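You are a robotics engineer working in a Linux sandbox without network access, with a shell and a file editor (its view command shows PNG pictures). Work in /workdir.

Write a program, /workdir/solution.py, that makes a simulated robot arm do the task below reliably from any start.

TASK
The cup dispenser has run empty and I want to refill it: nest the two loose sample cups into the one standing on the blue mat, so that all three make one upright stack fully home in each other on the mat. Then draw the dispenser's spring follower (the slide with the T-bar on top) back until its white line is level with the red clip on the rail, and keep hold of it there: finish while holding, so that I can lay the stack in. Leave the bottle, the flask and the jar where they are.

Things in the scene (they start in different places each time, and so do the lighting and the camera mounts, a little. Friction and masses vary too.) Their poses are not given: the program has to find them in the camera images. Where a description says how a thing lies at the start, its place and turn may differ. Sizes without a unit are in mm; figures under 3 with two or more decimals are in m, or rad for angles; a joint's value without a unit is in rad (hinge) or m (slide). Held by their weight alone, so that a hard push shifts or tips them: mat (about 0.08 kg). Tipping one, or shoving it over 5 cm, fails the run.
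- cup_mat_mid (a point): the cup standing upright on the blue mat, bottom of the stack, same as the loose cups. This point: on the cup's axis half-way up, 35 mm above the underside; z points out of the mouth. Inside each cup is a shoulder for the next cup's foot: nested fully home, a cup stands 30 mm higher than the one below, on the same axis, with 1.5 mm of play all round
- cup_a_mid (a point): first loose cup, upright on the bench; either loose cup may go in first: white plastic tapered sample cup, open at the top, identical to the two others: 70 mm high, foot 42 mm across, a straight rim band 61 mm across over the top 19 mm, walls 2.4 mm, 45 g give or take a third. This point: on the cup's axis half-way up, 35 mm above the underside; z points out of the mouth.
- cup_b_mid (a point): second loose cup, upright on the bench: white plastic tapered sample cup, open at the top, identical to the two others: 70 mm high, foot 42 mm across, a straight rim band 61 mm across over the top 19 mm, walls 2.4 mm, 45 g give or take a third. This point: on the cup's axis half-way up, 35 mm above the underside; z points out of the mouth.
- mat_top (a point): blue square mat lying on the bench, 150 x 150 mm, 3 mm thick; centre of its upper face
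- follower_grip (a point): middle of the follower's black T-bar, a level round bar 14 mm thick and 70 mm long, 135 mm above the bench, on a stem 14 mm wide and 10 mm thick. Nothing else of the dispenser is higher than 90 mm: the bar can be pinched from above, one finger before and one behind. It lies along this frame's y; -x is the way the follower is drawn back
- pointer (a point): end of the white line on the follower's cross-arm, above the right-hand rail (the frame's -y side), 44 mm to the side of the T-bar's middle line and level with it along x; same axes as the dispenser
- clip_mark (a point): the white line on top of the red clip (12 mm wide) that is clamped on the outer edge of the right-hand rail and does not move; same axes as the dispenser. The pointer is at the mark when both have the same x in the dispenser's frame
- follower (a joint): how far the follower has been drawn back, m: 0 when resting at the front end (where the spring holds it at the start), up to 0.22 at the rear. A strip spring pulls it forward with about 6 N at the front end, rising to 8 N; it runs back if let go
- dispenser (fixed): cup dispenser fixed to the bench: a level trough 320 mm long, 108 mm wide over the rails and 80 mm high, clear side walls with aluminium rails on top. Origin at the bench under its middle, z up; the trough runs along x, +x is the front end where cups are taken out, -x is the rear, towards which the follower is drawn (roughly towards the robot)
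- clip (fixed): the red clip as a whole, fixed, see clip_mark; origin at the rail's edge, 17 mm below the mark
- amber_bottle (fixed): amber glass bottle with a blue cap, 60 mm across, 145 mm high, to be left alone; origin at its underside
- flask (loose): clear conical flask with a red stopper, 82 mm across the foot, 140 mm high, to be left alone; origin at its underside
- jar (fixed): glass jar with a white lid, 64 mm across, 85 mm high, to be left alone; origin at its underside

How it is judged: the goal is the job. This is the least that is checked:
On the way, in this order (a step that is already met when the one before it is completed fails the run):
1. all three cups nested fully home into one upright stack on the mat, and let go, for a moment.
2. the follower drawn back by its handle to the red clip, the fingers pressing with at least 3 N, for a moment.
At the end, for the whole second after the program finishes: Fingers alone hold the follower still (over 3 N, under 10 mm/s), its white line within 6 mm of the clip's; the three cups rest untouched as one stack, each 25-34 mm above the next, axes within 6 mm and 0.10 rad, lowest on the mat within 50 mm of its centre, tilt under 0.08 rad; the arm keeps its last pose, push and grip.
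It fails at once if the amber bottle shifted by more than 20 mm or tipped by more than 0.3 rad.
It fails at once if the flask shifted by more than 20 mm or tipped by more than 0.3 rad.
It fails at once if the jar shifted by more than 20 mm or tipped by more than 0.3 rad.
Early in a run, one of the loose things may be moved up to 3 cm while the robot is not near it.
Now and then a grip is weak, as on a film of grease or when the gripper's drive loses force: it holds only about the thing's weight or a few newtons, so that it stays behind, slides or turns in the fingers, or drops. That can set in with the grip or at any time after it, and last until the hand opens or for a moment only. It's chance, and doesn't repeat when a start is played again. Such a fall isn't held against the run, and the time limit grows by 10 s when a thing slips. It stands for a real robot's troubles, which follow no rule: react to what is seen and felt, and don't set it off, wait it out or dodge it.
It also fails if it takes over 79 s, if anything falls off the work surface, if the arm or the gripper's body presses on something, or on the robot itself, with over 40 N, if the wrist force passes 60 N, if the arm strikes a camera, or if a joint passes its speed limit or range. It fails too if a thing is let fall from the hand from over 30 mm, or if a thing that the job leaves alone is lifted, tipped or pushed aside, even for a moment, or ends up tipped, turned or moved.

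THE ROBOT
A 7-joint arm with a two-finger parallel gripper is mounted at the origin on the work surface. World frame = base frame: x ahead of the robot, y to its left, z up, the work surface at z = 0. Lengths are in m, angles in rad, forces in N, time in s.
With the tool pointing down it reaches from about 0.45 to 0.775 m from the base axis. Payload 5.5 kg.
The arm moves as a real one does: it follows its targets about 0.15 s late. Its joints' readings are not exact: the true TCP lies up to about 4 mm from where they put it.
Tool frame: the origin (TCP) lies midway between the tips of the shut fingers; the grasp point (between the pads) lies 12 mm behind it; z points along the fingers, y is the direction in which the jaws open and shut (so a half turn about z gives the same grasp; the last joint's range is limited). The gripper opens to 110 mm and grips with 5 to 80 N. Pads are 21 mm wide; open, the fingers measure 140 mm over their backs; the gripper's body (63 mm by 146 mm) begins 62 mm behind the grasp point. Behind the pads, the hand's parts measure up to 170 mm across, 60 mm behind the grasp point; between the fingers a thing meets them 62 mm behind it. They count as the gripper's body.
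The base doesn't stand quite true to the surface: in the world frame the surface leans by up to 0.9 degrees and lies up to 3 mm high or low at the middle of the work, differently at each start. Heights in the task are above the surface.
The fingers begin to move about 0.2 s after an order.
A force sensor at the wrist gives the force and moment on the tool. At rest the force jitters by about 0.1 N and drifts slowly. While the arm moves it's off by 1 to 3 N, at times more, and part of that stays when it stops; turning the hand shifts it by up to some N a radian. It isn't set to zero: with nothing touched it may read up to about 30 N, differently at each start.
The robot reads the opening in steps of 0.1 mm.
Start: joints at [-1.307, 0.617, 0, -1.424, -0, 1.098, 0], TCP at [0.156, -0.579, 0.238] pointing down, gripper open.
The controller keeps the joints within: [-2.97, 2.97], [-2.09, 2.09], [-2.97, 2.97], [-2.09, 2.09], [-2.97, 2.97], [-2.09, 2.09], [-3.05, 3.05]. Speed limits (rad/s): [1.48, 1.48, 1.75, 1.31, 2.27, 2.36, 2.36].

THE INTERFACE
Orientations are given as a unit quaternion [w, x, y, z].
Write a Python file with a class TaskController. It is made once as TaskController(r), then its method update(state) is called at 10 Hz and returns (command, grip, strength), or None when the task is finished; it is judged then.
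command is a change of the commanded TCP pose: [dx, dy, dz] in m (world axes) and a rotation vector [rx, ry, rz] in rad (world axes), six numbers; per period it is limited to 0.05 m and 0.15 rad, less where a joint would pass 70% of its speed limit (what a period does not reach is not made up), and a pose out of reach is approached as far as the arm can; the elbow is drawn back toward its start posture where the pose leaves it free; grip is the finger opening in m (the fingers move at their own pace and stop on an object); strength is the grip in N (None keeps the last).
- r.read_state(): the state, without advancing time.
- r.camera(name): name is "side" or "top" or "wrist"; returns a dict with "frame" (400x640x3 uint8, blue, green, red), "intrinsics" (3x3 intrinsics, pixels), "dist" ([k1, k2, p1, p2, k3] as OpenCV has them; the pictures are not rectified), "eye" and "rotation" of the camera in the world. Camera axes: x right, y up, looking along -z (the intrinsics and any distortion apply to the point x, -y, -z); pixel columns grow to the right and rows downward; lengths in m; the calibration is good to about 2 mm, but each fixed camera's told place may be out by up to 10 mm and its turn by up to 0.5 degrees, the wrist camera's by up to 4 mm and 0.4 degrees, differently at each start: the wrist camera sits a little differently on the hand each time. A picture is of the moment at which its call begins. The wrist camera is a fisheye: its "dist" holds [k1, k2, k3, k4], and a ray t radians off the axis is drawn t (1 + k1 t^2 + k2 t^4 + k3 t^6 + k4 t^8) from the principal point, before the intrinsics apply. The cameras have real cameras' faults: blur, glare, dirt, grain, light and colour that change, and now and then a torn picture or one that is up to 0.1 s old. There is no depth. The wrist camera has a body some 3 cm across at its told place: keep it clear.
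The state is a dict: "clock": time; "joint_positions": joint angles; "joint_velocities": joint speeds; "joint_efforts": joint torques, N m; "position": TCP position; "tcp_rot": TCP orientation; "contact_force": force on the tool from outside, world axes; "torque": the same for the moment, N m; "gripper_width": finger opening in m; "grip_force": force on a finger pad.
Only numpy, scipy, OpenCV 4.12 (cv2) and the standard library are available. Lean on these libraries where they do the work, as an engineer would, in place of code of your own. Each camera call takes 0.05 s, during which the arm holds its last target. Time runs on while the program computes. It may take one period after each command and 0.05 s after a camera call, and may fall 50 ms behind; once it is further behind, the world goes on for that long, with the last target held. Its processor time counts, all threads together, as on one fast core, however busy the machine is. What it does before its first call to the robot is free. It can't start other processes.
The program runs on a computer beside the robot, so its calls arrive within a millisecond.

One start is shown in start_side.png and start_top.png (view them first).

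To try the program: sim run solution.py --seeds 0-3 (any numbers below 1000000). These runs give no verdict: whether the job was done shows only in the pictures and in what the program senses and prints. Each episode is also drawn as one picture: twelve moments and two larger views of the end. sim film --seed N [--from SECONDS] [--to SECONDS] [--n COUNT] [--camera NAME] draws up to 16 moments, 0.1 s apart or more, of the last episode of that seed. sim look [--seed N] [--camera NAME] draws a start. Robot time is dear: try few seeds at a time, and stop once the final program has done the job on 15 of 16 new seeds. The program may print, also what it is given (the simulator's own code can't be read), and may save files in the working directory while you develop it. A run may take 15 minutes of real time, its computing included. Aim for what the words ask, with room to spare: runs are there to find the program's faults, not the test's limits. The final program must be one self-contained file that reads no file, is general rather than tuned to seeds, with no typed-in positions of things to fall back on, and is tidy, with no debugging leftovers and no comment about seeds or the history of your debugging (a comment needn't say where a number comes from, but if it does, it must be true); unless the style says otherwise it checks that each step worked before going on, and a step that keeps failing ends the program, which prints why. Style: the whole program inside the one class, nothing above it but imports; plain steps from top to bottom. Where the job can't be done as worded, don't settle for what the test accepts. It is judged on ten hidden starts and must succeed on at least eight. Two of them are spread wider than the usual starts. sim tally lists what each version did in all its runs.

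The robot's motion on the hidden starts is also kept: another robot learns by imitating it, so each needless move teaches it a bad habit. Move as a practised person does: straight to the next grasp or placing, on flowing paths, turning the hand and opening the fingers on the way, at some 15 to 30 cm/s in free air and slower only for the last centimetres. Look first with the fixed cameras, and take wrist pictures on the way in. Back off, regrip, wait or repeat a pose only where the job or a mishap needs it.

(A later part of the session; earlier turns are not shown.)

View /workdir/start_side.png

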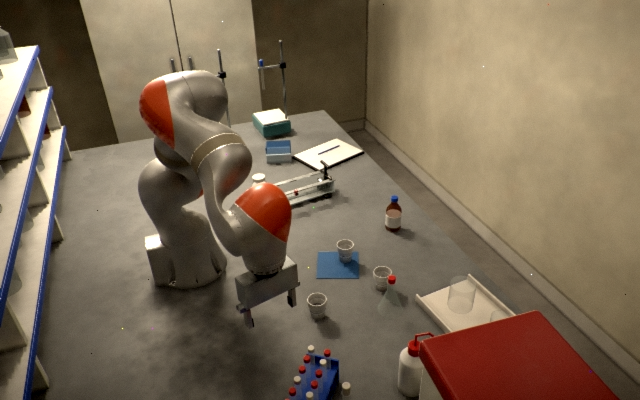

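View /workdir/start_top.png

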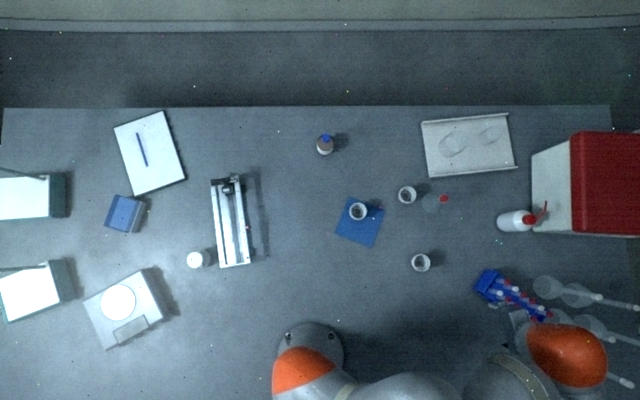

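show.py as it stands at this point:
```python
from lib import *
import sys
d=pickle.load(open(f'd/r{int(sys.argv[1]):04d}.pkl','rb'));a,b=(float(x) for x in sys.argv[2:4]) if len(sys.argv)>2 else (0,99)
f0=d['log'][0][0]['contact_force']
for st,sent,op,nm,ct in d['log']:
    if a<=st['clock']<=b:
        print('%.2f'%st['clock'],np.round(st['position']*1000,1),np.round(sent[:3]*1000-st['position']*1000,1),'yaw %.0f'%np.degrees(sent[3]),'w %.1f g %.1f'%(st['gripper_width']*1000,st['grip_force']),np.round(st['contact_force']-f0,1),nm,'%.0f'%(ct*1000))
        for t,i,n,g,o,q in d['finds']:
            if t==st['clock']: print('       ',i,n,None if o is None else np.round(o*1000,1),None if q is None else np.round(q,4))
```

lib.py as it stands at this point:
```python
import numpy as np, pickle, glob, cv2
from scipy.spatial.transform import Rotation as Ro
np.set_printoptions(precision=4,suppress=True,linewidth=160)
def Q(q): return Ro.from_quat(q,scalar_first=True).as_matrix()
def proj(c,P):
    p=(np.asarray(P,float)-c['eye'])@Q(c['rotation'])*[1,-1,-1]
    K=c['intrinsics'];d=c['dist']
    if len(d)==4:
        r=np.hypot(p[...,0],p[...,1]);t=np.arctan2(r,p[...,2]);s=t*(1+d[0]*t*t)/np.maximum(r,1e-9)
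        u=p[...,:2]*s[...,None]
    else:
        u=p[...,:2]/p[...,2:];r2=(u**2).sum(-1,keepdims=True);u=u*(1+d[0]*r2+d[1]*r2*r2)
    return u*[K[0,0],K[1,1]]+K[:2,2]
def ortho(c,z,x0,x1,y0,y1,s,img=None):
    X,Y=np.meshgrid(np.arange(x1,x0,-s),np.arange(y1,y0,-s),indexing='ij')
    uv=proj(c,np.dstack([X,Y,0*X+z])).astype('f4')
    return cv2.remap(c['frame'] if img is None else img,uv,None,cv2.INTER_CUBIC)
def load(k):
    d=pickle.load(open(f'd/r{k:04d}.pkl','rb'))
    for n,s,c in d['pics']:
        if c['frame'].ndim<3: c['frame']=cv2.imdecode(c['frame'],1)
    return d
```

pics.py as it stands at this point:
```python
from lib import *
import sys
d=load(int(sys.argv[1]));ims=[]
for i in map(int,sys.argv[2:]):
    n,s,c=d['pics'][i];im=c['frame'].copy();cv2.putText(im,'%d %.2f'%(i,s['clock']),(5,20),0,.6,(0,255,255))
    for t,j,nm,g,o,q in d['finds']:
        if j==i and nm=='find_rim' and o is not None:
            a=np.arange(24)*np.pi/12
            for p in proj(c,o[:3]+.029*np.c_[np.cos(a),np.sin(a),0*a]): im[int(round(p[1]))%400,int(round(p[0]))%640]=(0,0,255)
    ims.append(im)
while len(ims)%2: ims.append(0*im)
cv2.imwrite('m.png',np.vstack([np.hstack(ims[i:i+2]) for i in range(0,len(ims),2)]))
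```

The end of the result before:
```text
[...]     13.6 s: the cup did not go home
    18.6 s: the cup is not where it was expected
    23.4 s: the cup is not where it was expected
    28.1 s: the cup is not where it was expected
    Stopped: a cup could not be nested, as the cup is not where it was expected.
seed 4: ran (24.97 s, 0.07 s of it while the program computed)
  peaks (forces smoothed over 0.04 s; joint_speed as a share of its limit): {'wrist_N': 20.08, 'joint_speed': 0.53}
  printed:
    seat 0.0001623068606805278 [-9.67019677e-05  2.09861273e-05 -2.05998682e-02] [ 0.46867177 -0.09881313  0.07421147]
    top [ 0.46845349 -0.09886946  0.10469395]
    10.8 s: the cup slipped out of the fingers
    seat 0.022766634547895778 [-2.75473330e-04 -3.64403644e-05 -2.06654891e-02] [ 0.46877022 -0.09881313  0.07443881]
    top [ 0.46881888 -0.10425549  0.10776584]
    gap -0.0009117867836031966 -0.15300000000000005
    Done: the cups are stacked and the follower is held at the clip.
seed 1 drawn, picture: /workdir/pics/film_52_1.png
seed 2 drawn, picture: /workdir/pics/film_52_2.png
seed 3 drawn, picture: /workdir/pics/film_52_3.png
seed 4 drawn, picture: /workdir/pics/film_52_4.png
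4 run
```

```bash
cd /workdir; python3 show.py 4 9.3 13.5; python3 show.py 2 17.5 30 | grep -v find_; python3 -c "
from lib import *
d=load(4);print([(i,n,round(s['clock'],1)) for i,(n,s,c) in enumerate(d['pics'])])"; sim film --seed 4 --from 10 --to 11.5 --n 12 --camera wrist
```

```text
9.32 [ 586.4 -180.4   96.8] [ -0.1  -0.1 -21.9] yaw 105 w 88.1 g 0.0 [0.5 0.4 0.9] pick/lower/move 53
        29 find_rim [ 586.3 -180.6   72.3] [  0.998  136.       0.0015]
9.47 [ 586.3 -180.5   86. ] [ -0.   -0.1 -21.3] yaw 105 w 88.1 g 0.0 [0.7 0.4 0.8] pick/lower/move 70
        30 find_rim [ 586.3 -180.7   72.3] [  0.9978 133.       0.0015]
9.62 [ 586.3 -180.6   76.2] [ -0.   -0.  -18.9] yaw 105 w 88.1 g 0.0 [ 0.4 -0.4  1.2] pick/lower 0
9.72 [ 586.3 -180.6   68.4] [ -0.1  -0.  -15.6] yaw 105 w 88.1 g 0.0 [0.1 0.3 1.2] pick/lower 0
9.82 [ 586.2 -180.6   60.9] [ 0.  -0.  -9.5] yaw 105 w 88.1 g 0.0 [ 0.2 -0.6 -0.3] pick/lower 0
9.92 [ 586.2 -180.6   55.5] [ 0.1 -0.1 -4.2] yaw 105 w 88.1 g 0.0 [-0.1 -0.7 -0.3] pick/close_fingers 0
10.02 [ 586.2 -180.6   52.7] [ 0.1 -0.  -1.3] yaw 105 w 88.1 g 0.0 [-0.  -0.4 -0.5] pick/close_fingers 0
10.12 [ 586.2 -180.6   51.7] [ 0.1 -0.  -0.4] yaw 105 w 88.1 g 0.0 [ 0.   0.1 -0.2] pick/close_fingers 0
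10.22 [ 586.2 -180.6   51.4] [ 0.  -0.  -0.1] yaw 105 w 62.0 g 2.0 [-0.2  0.3  0.7] pick/close_fingers 0
10.32 [ 586.3 -180.6   51.4] [-0.  -0.   4.2] yaw 105 w 61.7 g 10.0 [-0.3  0.4  2. ] nest/travel/move 2
10.42 [ 586.2 -180.6   51.8] [ 0.1 -0.  12.3] yaw 105 w 61.6 g 7.8 [-0.3  0.6 -1.1] nest/travel/move 0
10.52 [ 586.1 -180.6   54.8] [ 0.1 -0.  22. ] yaw 105 w 59.4 g 4.6 [-0.1 -0.1 -2.6] nest/travel/move 0
10.62 [ 586.2 -180.6   61.7] [ 0.1 -0.  32.1] yaw 105 w 59.4 g 4.5 [-0.4  0.1 -1.8] nest/travel/move 0
10.72 [ 586.2 -180.6   72.7] [ 0.1 -0.  38.1] yaw 105 w 59.2 g 4.5 [ 0.4 -1.3 -2. ] nest/travel/move 0
10.82 [ 586.3 -180.7   87.5] [-0.1  0.  40.3] yaw 105 w 11.0 g 0.0 [-0.1 -0.3 -1.8] find_again/move 0
10.92 [ 586.4 -180.7  103.9] [-0.1  0.1 40.9] yaw 105 w 1.3 g 0.0 [-0.2  0.2 -1.1] find_again/move 0
11.02 [ 586.4 -180.7  120.8] [-0.2  0.1 41.1] yaw 105 w 0.4 g 0.0 [0.4 1.1 1.1] find_again/move 0
11.12 [ 586.4 -180.7  137.7] [-0.2  0.1 41.1] yaw 105 w 26.5 g 0.0 [-0.9 -0.3  0.9] find_again/move 0
11.22 [ 586.5 -180.7  154.7] [-0.2  0.1 41.2] yaw 105 w 66.4 g 0.0 [-0.3  0.6  0.1] find_again/move 0
11.32 [ 586.5 -180.7  171.7] [-0.2  0.1 41.2] yaw 105 w 102.0 g 0.0 [-0.7 -0.  -1.4] find_again/move 0
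11.42 [ 586.5 -180.7  188.7] [-0.2  0.1 39.8] yaw 105 w 109.1 g 0.0 [-0.2 -0.1 -0.8] find_again/move 0
11.52 [ 586.5 -180.7  205.5] [-0.2  0.1 34.4] yaw 105 w 109.8 g 0.0 [ 0.6  0.8 -1.6] find_again/settle 0
11.62 [ 586.5 -180.7  221.3] [-0.2  0.1 25.8] yaw 105 w 110.0 g 0.0 [-1.3  0.4  0.1] find_again/settle 0
11.72 [ 586.5 -180.7  234. ] [-0.2  0.  16. ] yaw 105 w 110.0 g 0.0 [0.4 1.3 0.3] find_again/settle 0
11.82 [ 586.4 -180.7  242.8] [-0.2  0.1  7.2] yaw 105 w 110.0 g 0.0 [ 0.4 -0.3  0.8] find_again/settle 0
11.92 [ 586.4 -180.7  247.6] [-0.1  0.   2.4] yaw 105 w 110.0 g 0.0 [-0.4 -0.2  1.3] find_again/settle 0
12.02 [ 586.3 -180.7  249.3] [-0.   0.  -5.8] yaw 105 w 110.0 g 0.0 [ 0.  -0.2  0.6] pick/travel/move 113
        34 find_rim [ 587.7 -181.9   72.1] [  0.9986 123.       0.0016]
12.32 [ 586.3 -180.7  249.3] [ -0.   -0.  -18.8] yaw 105 w 110.0 g 0.0 [-0.4  0.5  1.3] pick/travel/move 32
        35 find_rim [ 587.8 -181.9   72.1] [  0.999  129.       0.0016]
12.47 [ 586.4 -180.7  243.5] [  0.2  -0.2 -32.5] yaw 105 w 100.8 g 0.0 [-0.2 -0.1  2.2] pick/travel/move 28
        36 find_rim [ 587.8 -181.9   72.1] [  0.9992 125.       0.0016]
12.62 [ 586.4 -180.7  231.3] [  0.5  -0.5 -46.2] yaw 105 w 88.5 g 0.0 [0.1 0.5 2.4] pick/travel/move 55
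        37 find_rim [ 587.6 -181.9   71.9] [  0.9997 129.       0.0016]
12.77 [ 586.8 -181.   212.6] [  0.5  -0.6 -51.4] yaw 105 w 88.1 g 0.0 [-0.   0.7  2.7] pick/line_up/move 59
        38 find_rim [ 587.5 -182.1   72.3] [  0.9996 135.       0.0016]
12.92 [ 587.  -181.2  188.4] [  0.5  -0.5 -48.6] yaw 105 w 88.1 g 0.0 [-0.2 -0.3  1.6] pick/line_up/move 44
        39 find_rim [ 587.5 -182.1   72.2] [  0.9994 138.       0.0016]
13.07 [ 587.4 -181.5  164.7] [  0.3  -0.5 -44.1] yaw 105 w 88.1 g 0.0 [0.3 0.5 1.5] pick/line_up/move 43
        40 find_rim [ 587.4 -182.2   72.2] [  0.9994 134.       0.0016]
13.22 [ 587.6 -181.8  142.9] [ -0.   -0.2 -35.9] yaw 105 w 88.1 g 0.0 [ 0.1  1.1 -0.1] pick/line_up/move 43
        41 find_rim [ 587.4 -181.    65.6] [  0.9492 107.       0.0016]
13.37 [ 587.7 -181.9  123.8] [ -0.2  -0.1 -28.8] yaw 105 w 88.1 g 0.0 [-0.9  1.6  0.7] pick/lower/move 24
        42 find_rim [ 587.5 -182.4   68.7] [  0.98   132.       0.0015]
17.62 [655.3 199.6 121. ] [-24.6   6.1  -0. ] yaw 76 w 13.7 g 15.0 [ 8.1 -1.2 -2.5] pull_to_clip 15
17.77 [646.3 201.8 121. ] [-35.    8.7  -0. ] yaw 76 w 13.7 g 15.0 [ 8.2 -1.9 -5.2] pull_to_clip 17
17.93 [632.4 205.2 121. ] [-40.6  10.1  -0. ] yaw 76 w 13.7 g 15.0 [ 8.2 -2.8 -5. ] pull_to_clip 15
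18.07 [614.2 209.8 121. ] [-41.8  10.4   0. ] yaw 76 w 13.7 g 15.0 [ 8.7 -3.  -5.1] pull_to_clip 18
18.23 [595.  214.5 120.9] [-40.3  10.1   0. ] yaw 76 w 13.7 g 15.0 [10.1 -4.7 -7.3] pull_to_clip 38
18.38 [575.7 219.2 120.9] [-35.9   9.1   0.1] yaw 76 w 13.7 g 15.0 [ 9.  -5.5 -7.4] pull_to_clip 14
18.52 [557.9 223.6 120.9] [-29.2   7.5   0.1] yaw 76 w 13.7 g 15.0 [  8.6  -3.6 -10.7] pull_to_clip 23
18.68 [542.7 227.3 120.8] [-21.7   5.7   0.1] yaw 76 w 13.7 g 15.0 [ 7.8 -6.  -8.2] pull_to_clip 14
18.82 [531.1 230.2 120.8] [-14.6   3.9   0. ] yaw 76 w 13.7 g 15.0 [ 8.1 -4.8 -8.6] pull_to_clip 20
18.98 [522.9 232.1 120.8] [-9.1  2.6  0. ] yaw 76 w 13.7 g 15.0 [ 7.4 -5.3 -8.2] pull_to_clip 17
19.12 [517.8 233.4 120.7] [-5.2  1.7  0. ] yaw 76 w 13.7 g 15.0 [ 7.4 -6.5 -6.1] pull_to_clip 18
19.27 [514.8 234.2 120.8] [-2.3  0.9 -0. ] yaw 76 w 13.7 g 15.0 [ 7.  -6.6 -4.5] pull_to_clip 16
19.43 [513.4 234.5 120.7] [-0.8  0.5 -0. ] yaw 76 w 13.7 g 15.0 [ 6.7 -6.3 -4.1]  13
[(0, 'top', 0.0), (1, 'wrist', 1.5), (2, 'wrist', 1.7), (3, 'wrist', 1.8), (4, 'wrist', 2.0), (5, 'wrist', 2.1), (6, 'wrist', 2.3), (7, 'wrist', 2.4), (8, 'wrist', 2.6), (9, 'wrist', 2.7), (10, 'wrist', 2.9), (11, 'wrist', 3.0), (12, 'wrist', 5.2), (13, 'wrist', 5.3), (14, 'wrist', 5.5), (15, 'wrist', 5.6), (16, 'wrist', 5.8), (17, 'wrist', 7.2), (18, 'wrist', 7.3), (19, 'wrist', 7.8), (20, 'wrist', 8.0), (21, 'wrist', 8.1), (22, 'wrist', 8.3), (23, 'wrist', 8.4), (24, 'wrist', 8.6), (25, 'wrist', 8.7), (26, 'wrist', 8.9), (27, 'wrist', 9.0), (28, 'wrist', 9.2), (29, 'wrist', 9.3), (30, 'wrist', 9.5), (31, 'wrist', 12.0), (32, 'top', 12.1), (33, 'side', 12.1), (34, 'wrist', 12.2), (35, 'wrist', 12.3), (36, 'wrist', 12.5), (37, 'wrist', 12.6), (38, 'wrist', 12.8), (39, 'wrist', 12.9), (40, 'wrist', 13.1), (41, 'wrist', 13.2), (42, 'wrist', 13.4), (43, 'wrist', 13.5), (44, 'wrist', 13.7), (45, 'wrist', 13.8), (46, 'wrist', 16.2), (47, 'wrist', 16.3), (48, 'wrist', 16.5), (49, 'wrist', 16.6), (50, 'wrist', 17.7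), (51, 'wrist', 19.2), (52, 'wrist', 19.4), (53, 'wrist', 19.5), (54, 'wrist', 19.7), (55, 'wrist', 19.8), (56, 'wrist', 20.0), (57, 'wrist', 20.1), (58, 'wrist', 20.3), (59, 'wrist', 20.4), (60, 'wrist', 21.4), (61, 'wrist', 21.5), (62, 'wrist', 21.7), (63, 'wrist', 21.8), (64, 'wrist', 22.0), (65, 'wrist', 22.1), (66, 'wrist', 22.3), (67, 'wrist', 22.4), (68, 'wrist', 22.6), (69, 'wrist', 22.7), (70, 'wrist', 22.9), (71, 'wrist', 23.0), (72, 'wrist', 23.2), (73, 'wrist', 23.3), (74, 'wrist', 23.5), (75, 'wrist', 23.6)]
picture: /workdir/pics/part_0_4.png
```

View /workdir/pics/part_0_4.png

```bash
cd /workdir; python3 pics.py 4 12 14 16 17 48 49 50 32; python3 show.py 4 4.9 7.3;python3 show.py 4 16 17.8
```

View /workdir/m.png

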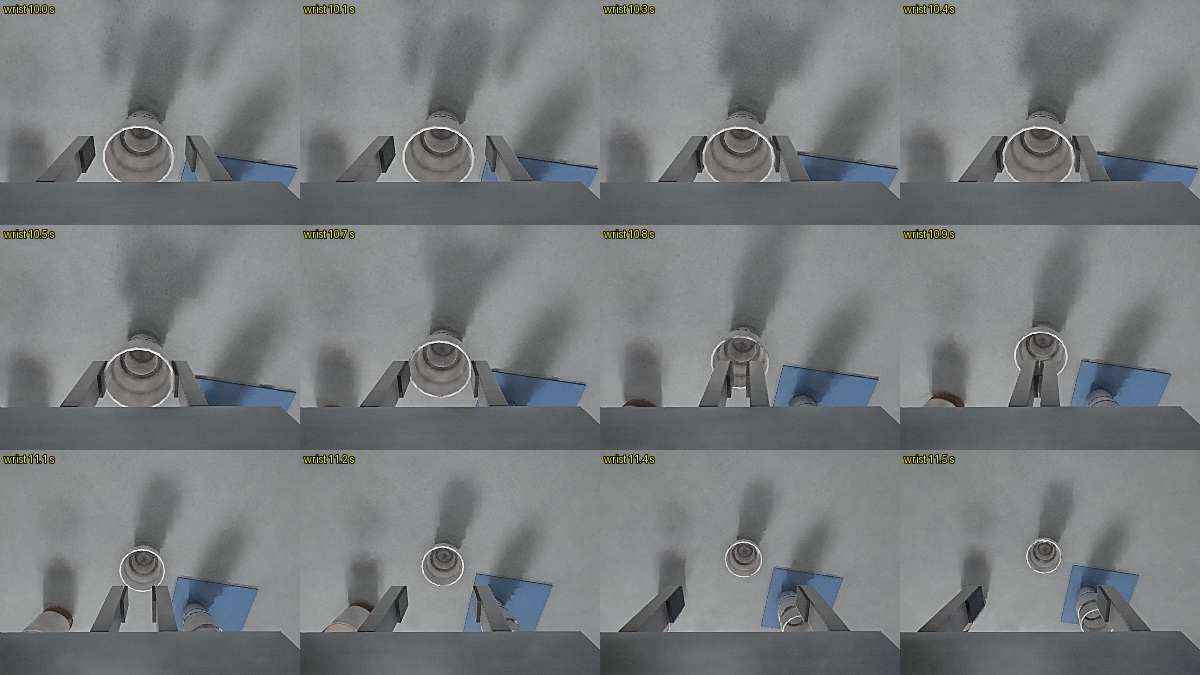

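```text
4.97 [ 450.9 -169.3  146.5] [ 6.2 50.3 28.4] yaw 105 w 59.4 g 10.0 [-1.6  0.7 -0.9] nest/travel/move 0
5.07 [ 453.9 -147.3  158.9] [ 5.  41.1 18.9] yaw 105 w 59.4 g 10.0 [-0.4  3.1 -1.7] nest/line_up/move 0
5.17 [ 456.4 -127.9  169.4] [ 3.3 28.9  4. ] yaw 105 w 59.4 g 10.0 [0.8 1.8 0.1] nest/line_up/move 51
        12 find_rim [ 456.5 -128.   190. ] [ 0.5904 83.      0.0015]
        12 find_rim None None
5.32 [ 458.7 -109.6  175.9] [  3.   11.9 -14. ] yaw 105 w 59.4 g 10.0 [0.4 0.4 1.3] nest/line_up/move 66
        13 find_rim [ 458.7 -109.7  196.6] [ 0.5977 85.      0.0015]
        13 find_rim [468.6 -98.6  74. ] [ 0.4844 66.      0.0016]
5.47 [ 459.9 -101.   172.8] [  4.    3.1 -24.3] yaw 105 w 59.4 g 10.0 [-0.7  0.1  0.7] nest/line_up/move 30
        14 find_rim [ 460.  -101.1  193.6] [ 0.5978 80.      0.0015]
        14 find_rim [468.7 -98.8  74.4] [ 0.5622 74.      0.0016]
5.62 [461.6 -98.3 162.8] [  4.4   0.1 -23.4] yaw 105 w 59.4 g 10.0 [0.3 0.7 0.9] nest/line_up 35
        15 find_rim [461.6 -98.4 183.5] [ 0.5996 87.      0.0015]
        15 find_rim [468.6 -98.9  74.5] [ 0.5468 75.      0.0016]
5.77 [463.6 -98.  150.6] [  4.6  -0.5 -16. ] yaw 105 w 59.4 g 10.0 [-0.  -0.4  0.6] nest/line_up 34
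        16 find_rim [463.6 -98.1 171.2] [ 0.605  81.      0.0015]
        16 find_rim [469.1 -98.9  72.3] [ 0.5466 60.      0.0016]
5.92 [465.7 -98.2 141.2] [ 2.9 -0.5 -9.9] yaw 105 w 59.4 g 10.0 [-0.5 -0.6 -1. ] nest/lower_to_contact 0
6.02 [467.2 -98.4 136.7] [ 1.4 -0.3 -9.8] yaw 105 w 59.4 g 10.0 [ 0.5 -0.1 -0.1] nest/lower_to_contact 0
6.12 [468.2 -98.6 132.8] [  0.5  -0.2 -12.7] yaw 105 w 59.4 g 10.0 [-0.1 -0.1 -0.6] nest/lower_to_contact 0
6.22 [468.5 -98.7 128.4] [  0.1  -0.1 -17.3] yaw 105 w 59.4 g 10.0 [0.8 0.5 0. ] nest/lower_to_contact 0
6.32 [468.7 -98.7 122.3] [ -0.   -0.  -20.2] yaw 105 w 59.4 g 10.0 [-0.5 -0.4  0.1] nest/lower_to_contact 0
6.42 [468.7 -98.7 114.4] [ -0.   -0.  -19.7] yaw 105 w 59.4 g 10.0 [ 0.8 -0.3 -0.6] nest/lower_to_contact 0
6.52 [468.7 -98.7 105.9] [ -0.   -0.  -16.9] yaw 105 w 59.4 g 10.0 [ 0.5  0.6 -0.7] nest/lower_to_contact 1
6.62 [468.7 -98.7  98.3] [ -0.    0.  -13.4] yaw 105 w 59.4 g 10.0 [-0.2  0.7 -1. ] nest/lower_to_contact 0
6.72 [468.6 -98.7  91.9] [ 0.  -0.  -9.5] yaw 105 w 59.4 g 10.0 [-0.1  0.3 -1.1] nest/lower_to_contact 0
6.82 [468.6 -98.7  87.1] [ 0.  -0.  -6.9] yaw 105 w 59.4 g 10.0 [-0.   0.5 -1.6] nest/lower_to_contact 0
6.92 [468.6 -98.7  83.8] [0. 0. 0.] yaw 105 w 59.4 g 10.0 [-1.6  0.1 15.6] nest/open_fingers 2
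7.02 [468.8 -98.8  82.2] [-0.2  0.1  1.6] yaw 105 w 59.4 g 10.0 [-2.1 -0.2 18.4] nest/open_fingers 0
7.12 [468.6 -98.7  82.8] [-0.   0.   0.9] yaw 105 w 59.4 g 10.0 [-0.  -0.2 -0.7] nest/open_fingers 0
7.22 [468.6 -98.7  83.5] [-0.   0.   4.5] yaw 105 w 80.8 g 0.0 [ 0.1 -0.2  0.1] pick/travel/move 43
        17 find_rim [468.5 -98.9 104.7] [ 0.681  95.      0.0016]
        18 find_rim [ 586.4 -179.5   71. ] [ 0.5752 69.      0.0018]
16.07 [ 525.3 -138.3  181.5] [-42.9  29.6  12.4] yaw 105 w 59.4 g 10.0 [-2.2 -0.4 -0.6] nest/line_up/move 0
16.17 [ 506.2 -124.9  188.7] [-33.3  22.9   0.4] yaw 105 w 59.4 g 10.0 [-1.3  1.   0.5] nest/line_up/move 39
        46 find_rim [ 506.2 -125.   209.2] [ 0.6018 81.      0.0015]
        46 find_rim None None
16.32 [ 486.2 -111.   192.6] [-17.7  12.2 -14.4] yaw 105 w 59.4 g 10.0 [ 0.1 -0.3  0.3] nest/line_up/move 59
        47 find_rim [ 486.3 -111.2  213.2] [ 0.6172 82.      0.0015]
        47 find_rim [468.8 -98.3 103.8] [ 0.3506 37.      0.0018]
16.47 [ 475.2 -103.4  188.8] [ -6.7   4.7 -27.6] yaw 105 w 59.4 g 10.0 [-1.3 -0.2  1.3] nest/line_up/move 61
        48 find_rim [ 475.2 -103.7  209.5] [ 0.6202 82.      0.0015]
        48 find_rim None [ 0.3877 56.      0.0016]
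16.62 [469.9 -99.7 178.7] [ -1.3   1.1 -30.7] yaw 105 w 59.4 g 10.0 [ 1.1 -1.3  0.6] nest/line_up/move 63
        49 find_rim [ 470.  -100.   199.4] [ 0.6202 85.      0.0015]
        49 find_rim None [ 0.3307 57.      0.0014]
16.77 [468.8 -98.9 163.6] [ -0.1   0.3 -26.8] yaw 105 w 59.4 g 10.0 [1.1 0.2 0.4] nest/lower_to_contact 0
16.87 [468.8 -98.7 152.8] [ -0.1   0.2 -25.3] yaw 105 w 59.4 g 10.0 [-0.   1.2 -0.1] nest/lower_to_contact 0
16.97 [468.8 -98.7 141.7] [ -0.    0.1 -21.4] yaw 105 w 59.4 g 10.0 [-0.1  0.1 -0.2] nest/lower_to_contact 0
17.07 [468.7 -98.6 131.9] [ -0.    0.  -20.6] yaw 105 w 59.4 g 10.0 [ 0.8  0.3 -0.5] nest/lower_to_contact 0
17.17 [468.8 -98.6 123.5] [ -0.    0.  -21.2] yaw 105 w 59.4 g 10.0 [-0.3  0.7  0.2] nest/lower_to_contact 0
17.27 [468.8 -98.6 114.9] [ -0.1   0.  -20. ] yaw 105 w 59.4 g 10.0 [-0.1 -0.8  0.1] nest/lower_to_contact 0
17.37 [469.  -98.7 106.5] [0. 0. 0.] yaw 105 w 59.4 g 10.0 [ 0.2 -1.1 18.8] nest/open_fingers 0
17.47 [468.8 -98.7 100.7] [ 0.2 -0.   5.9] yaw 105 w 59.4 g 10.0 [-2.2 -1.3 15.5] nest/open_fingers 0
17.57 [468.8 -98.6 103.3] [ 0.2 -0.   3.2] yaw 105 w 59.4 g 10.0 [-0.2  0.5  0.1] nest/open_fingers 1
17.67 [469.  -98.7 105.6] [-0.  -0.   5.2] yaw 105 w 80.8 g 0.0 [0.6 0.2 0.2] grip_bar/travel/move 30
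        50 find_rim [ 468.8 -104.3  107.8] [ 0.4072 50.      0.0028]
```

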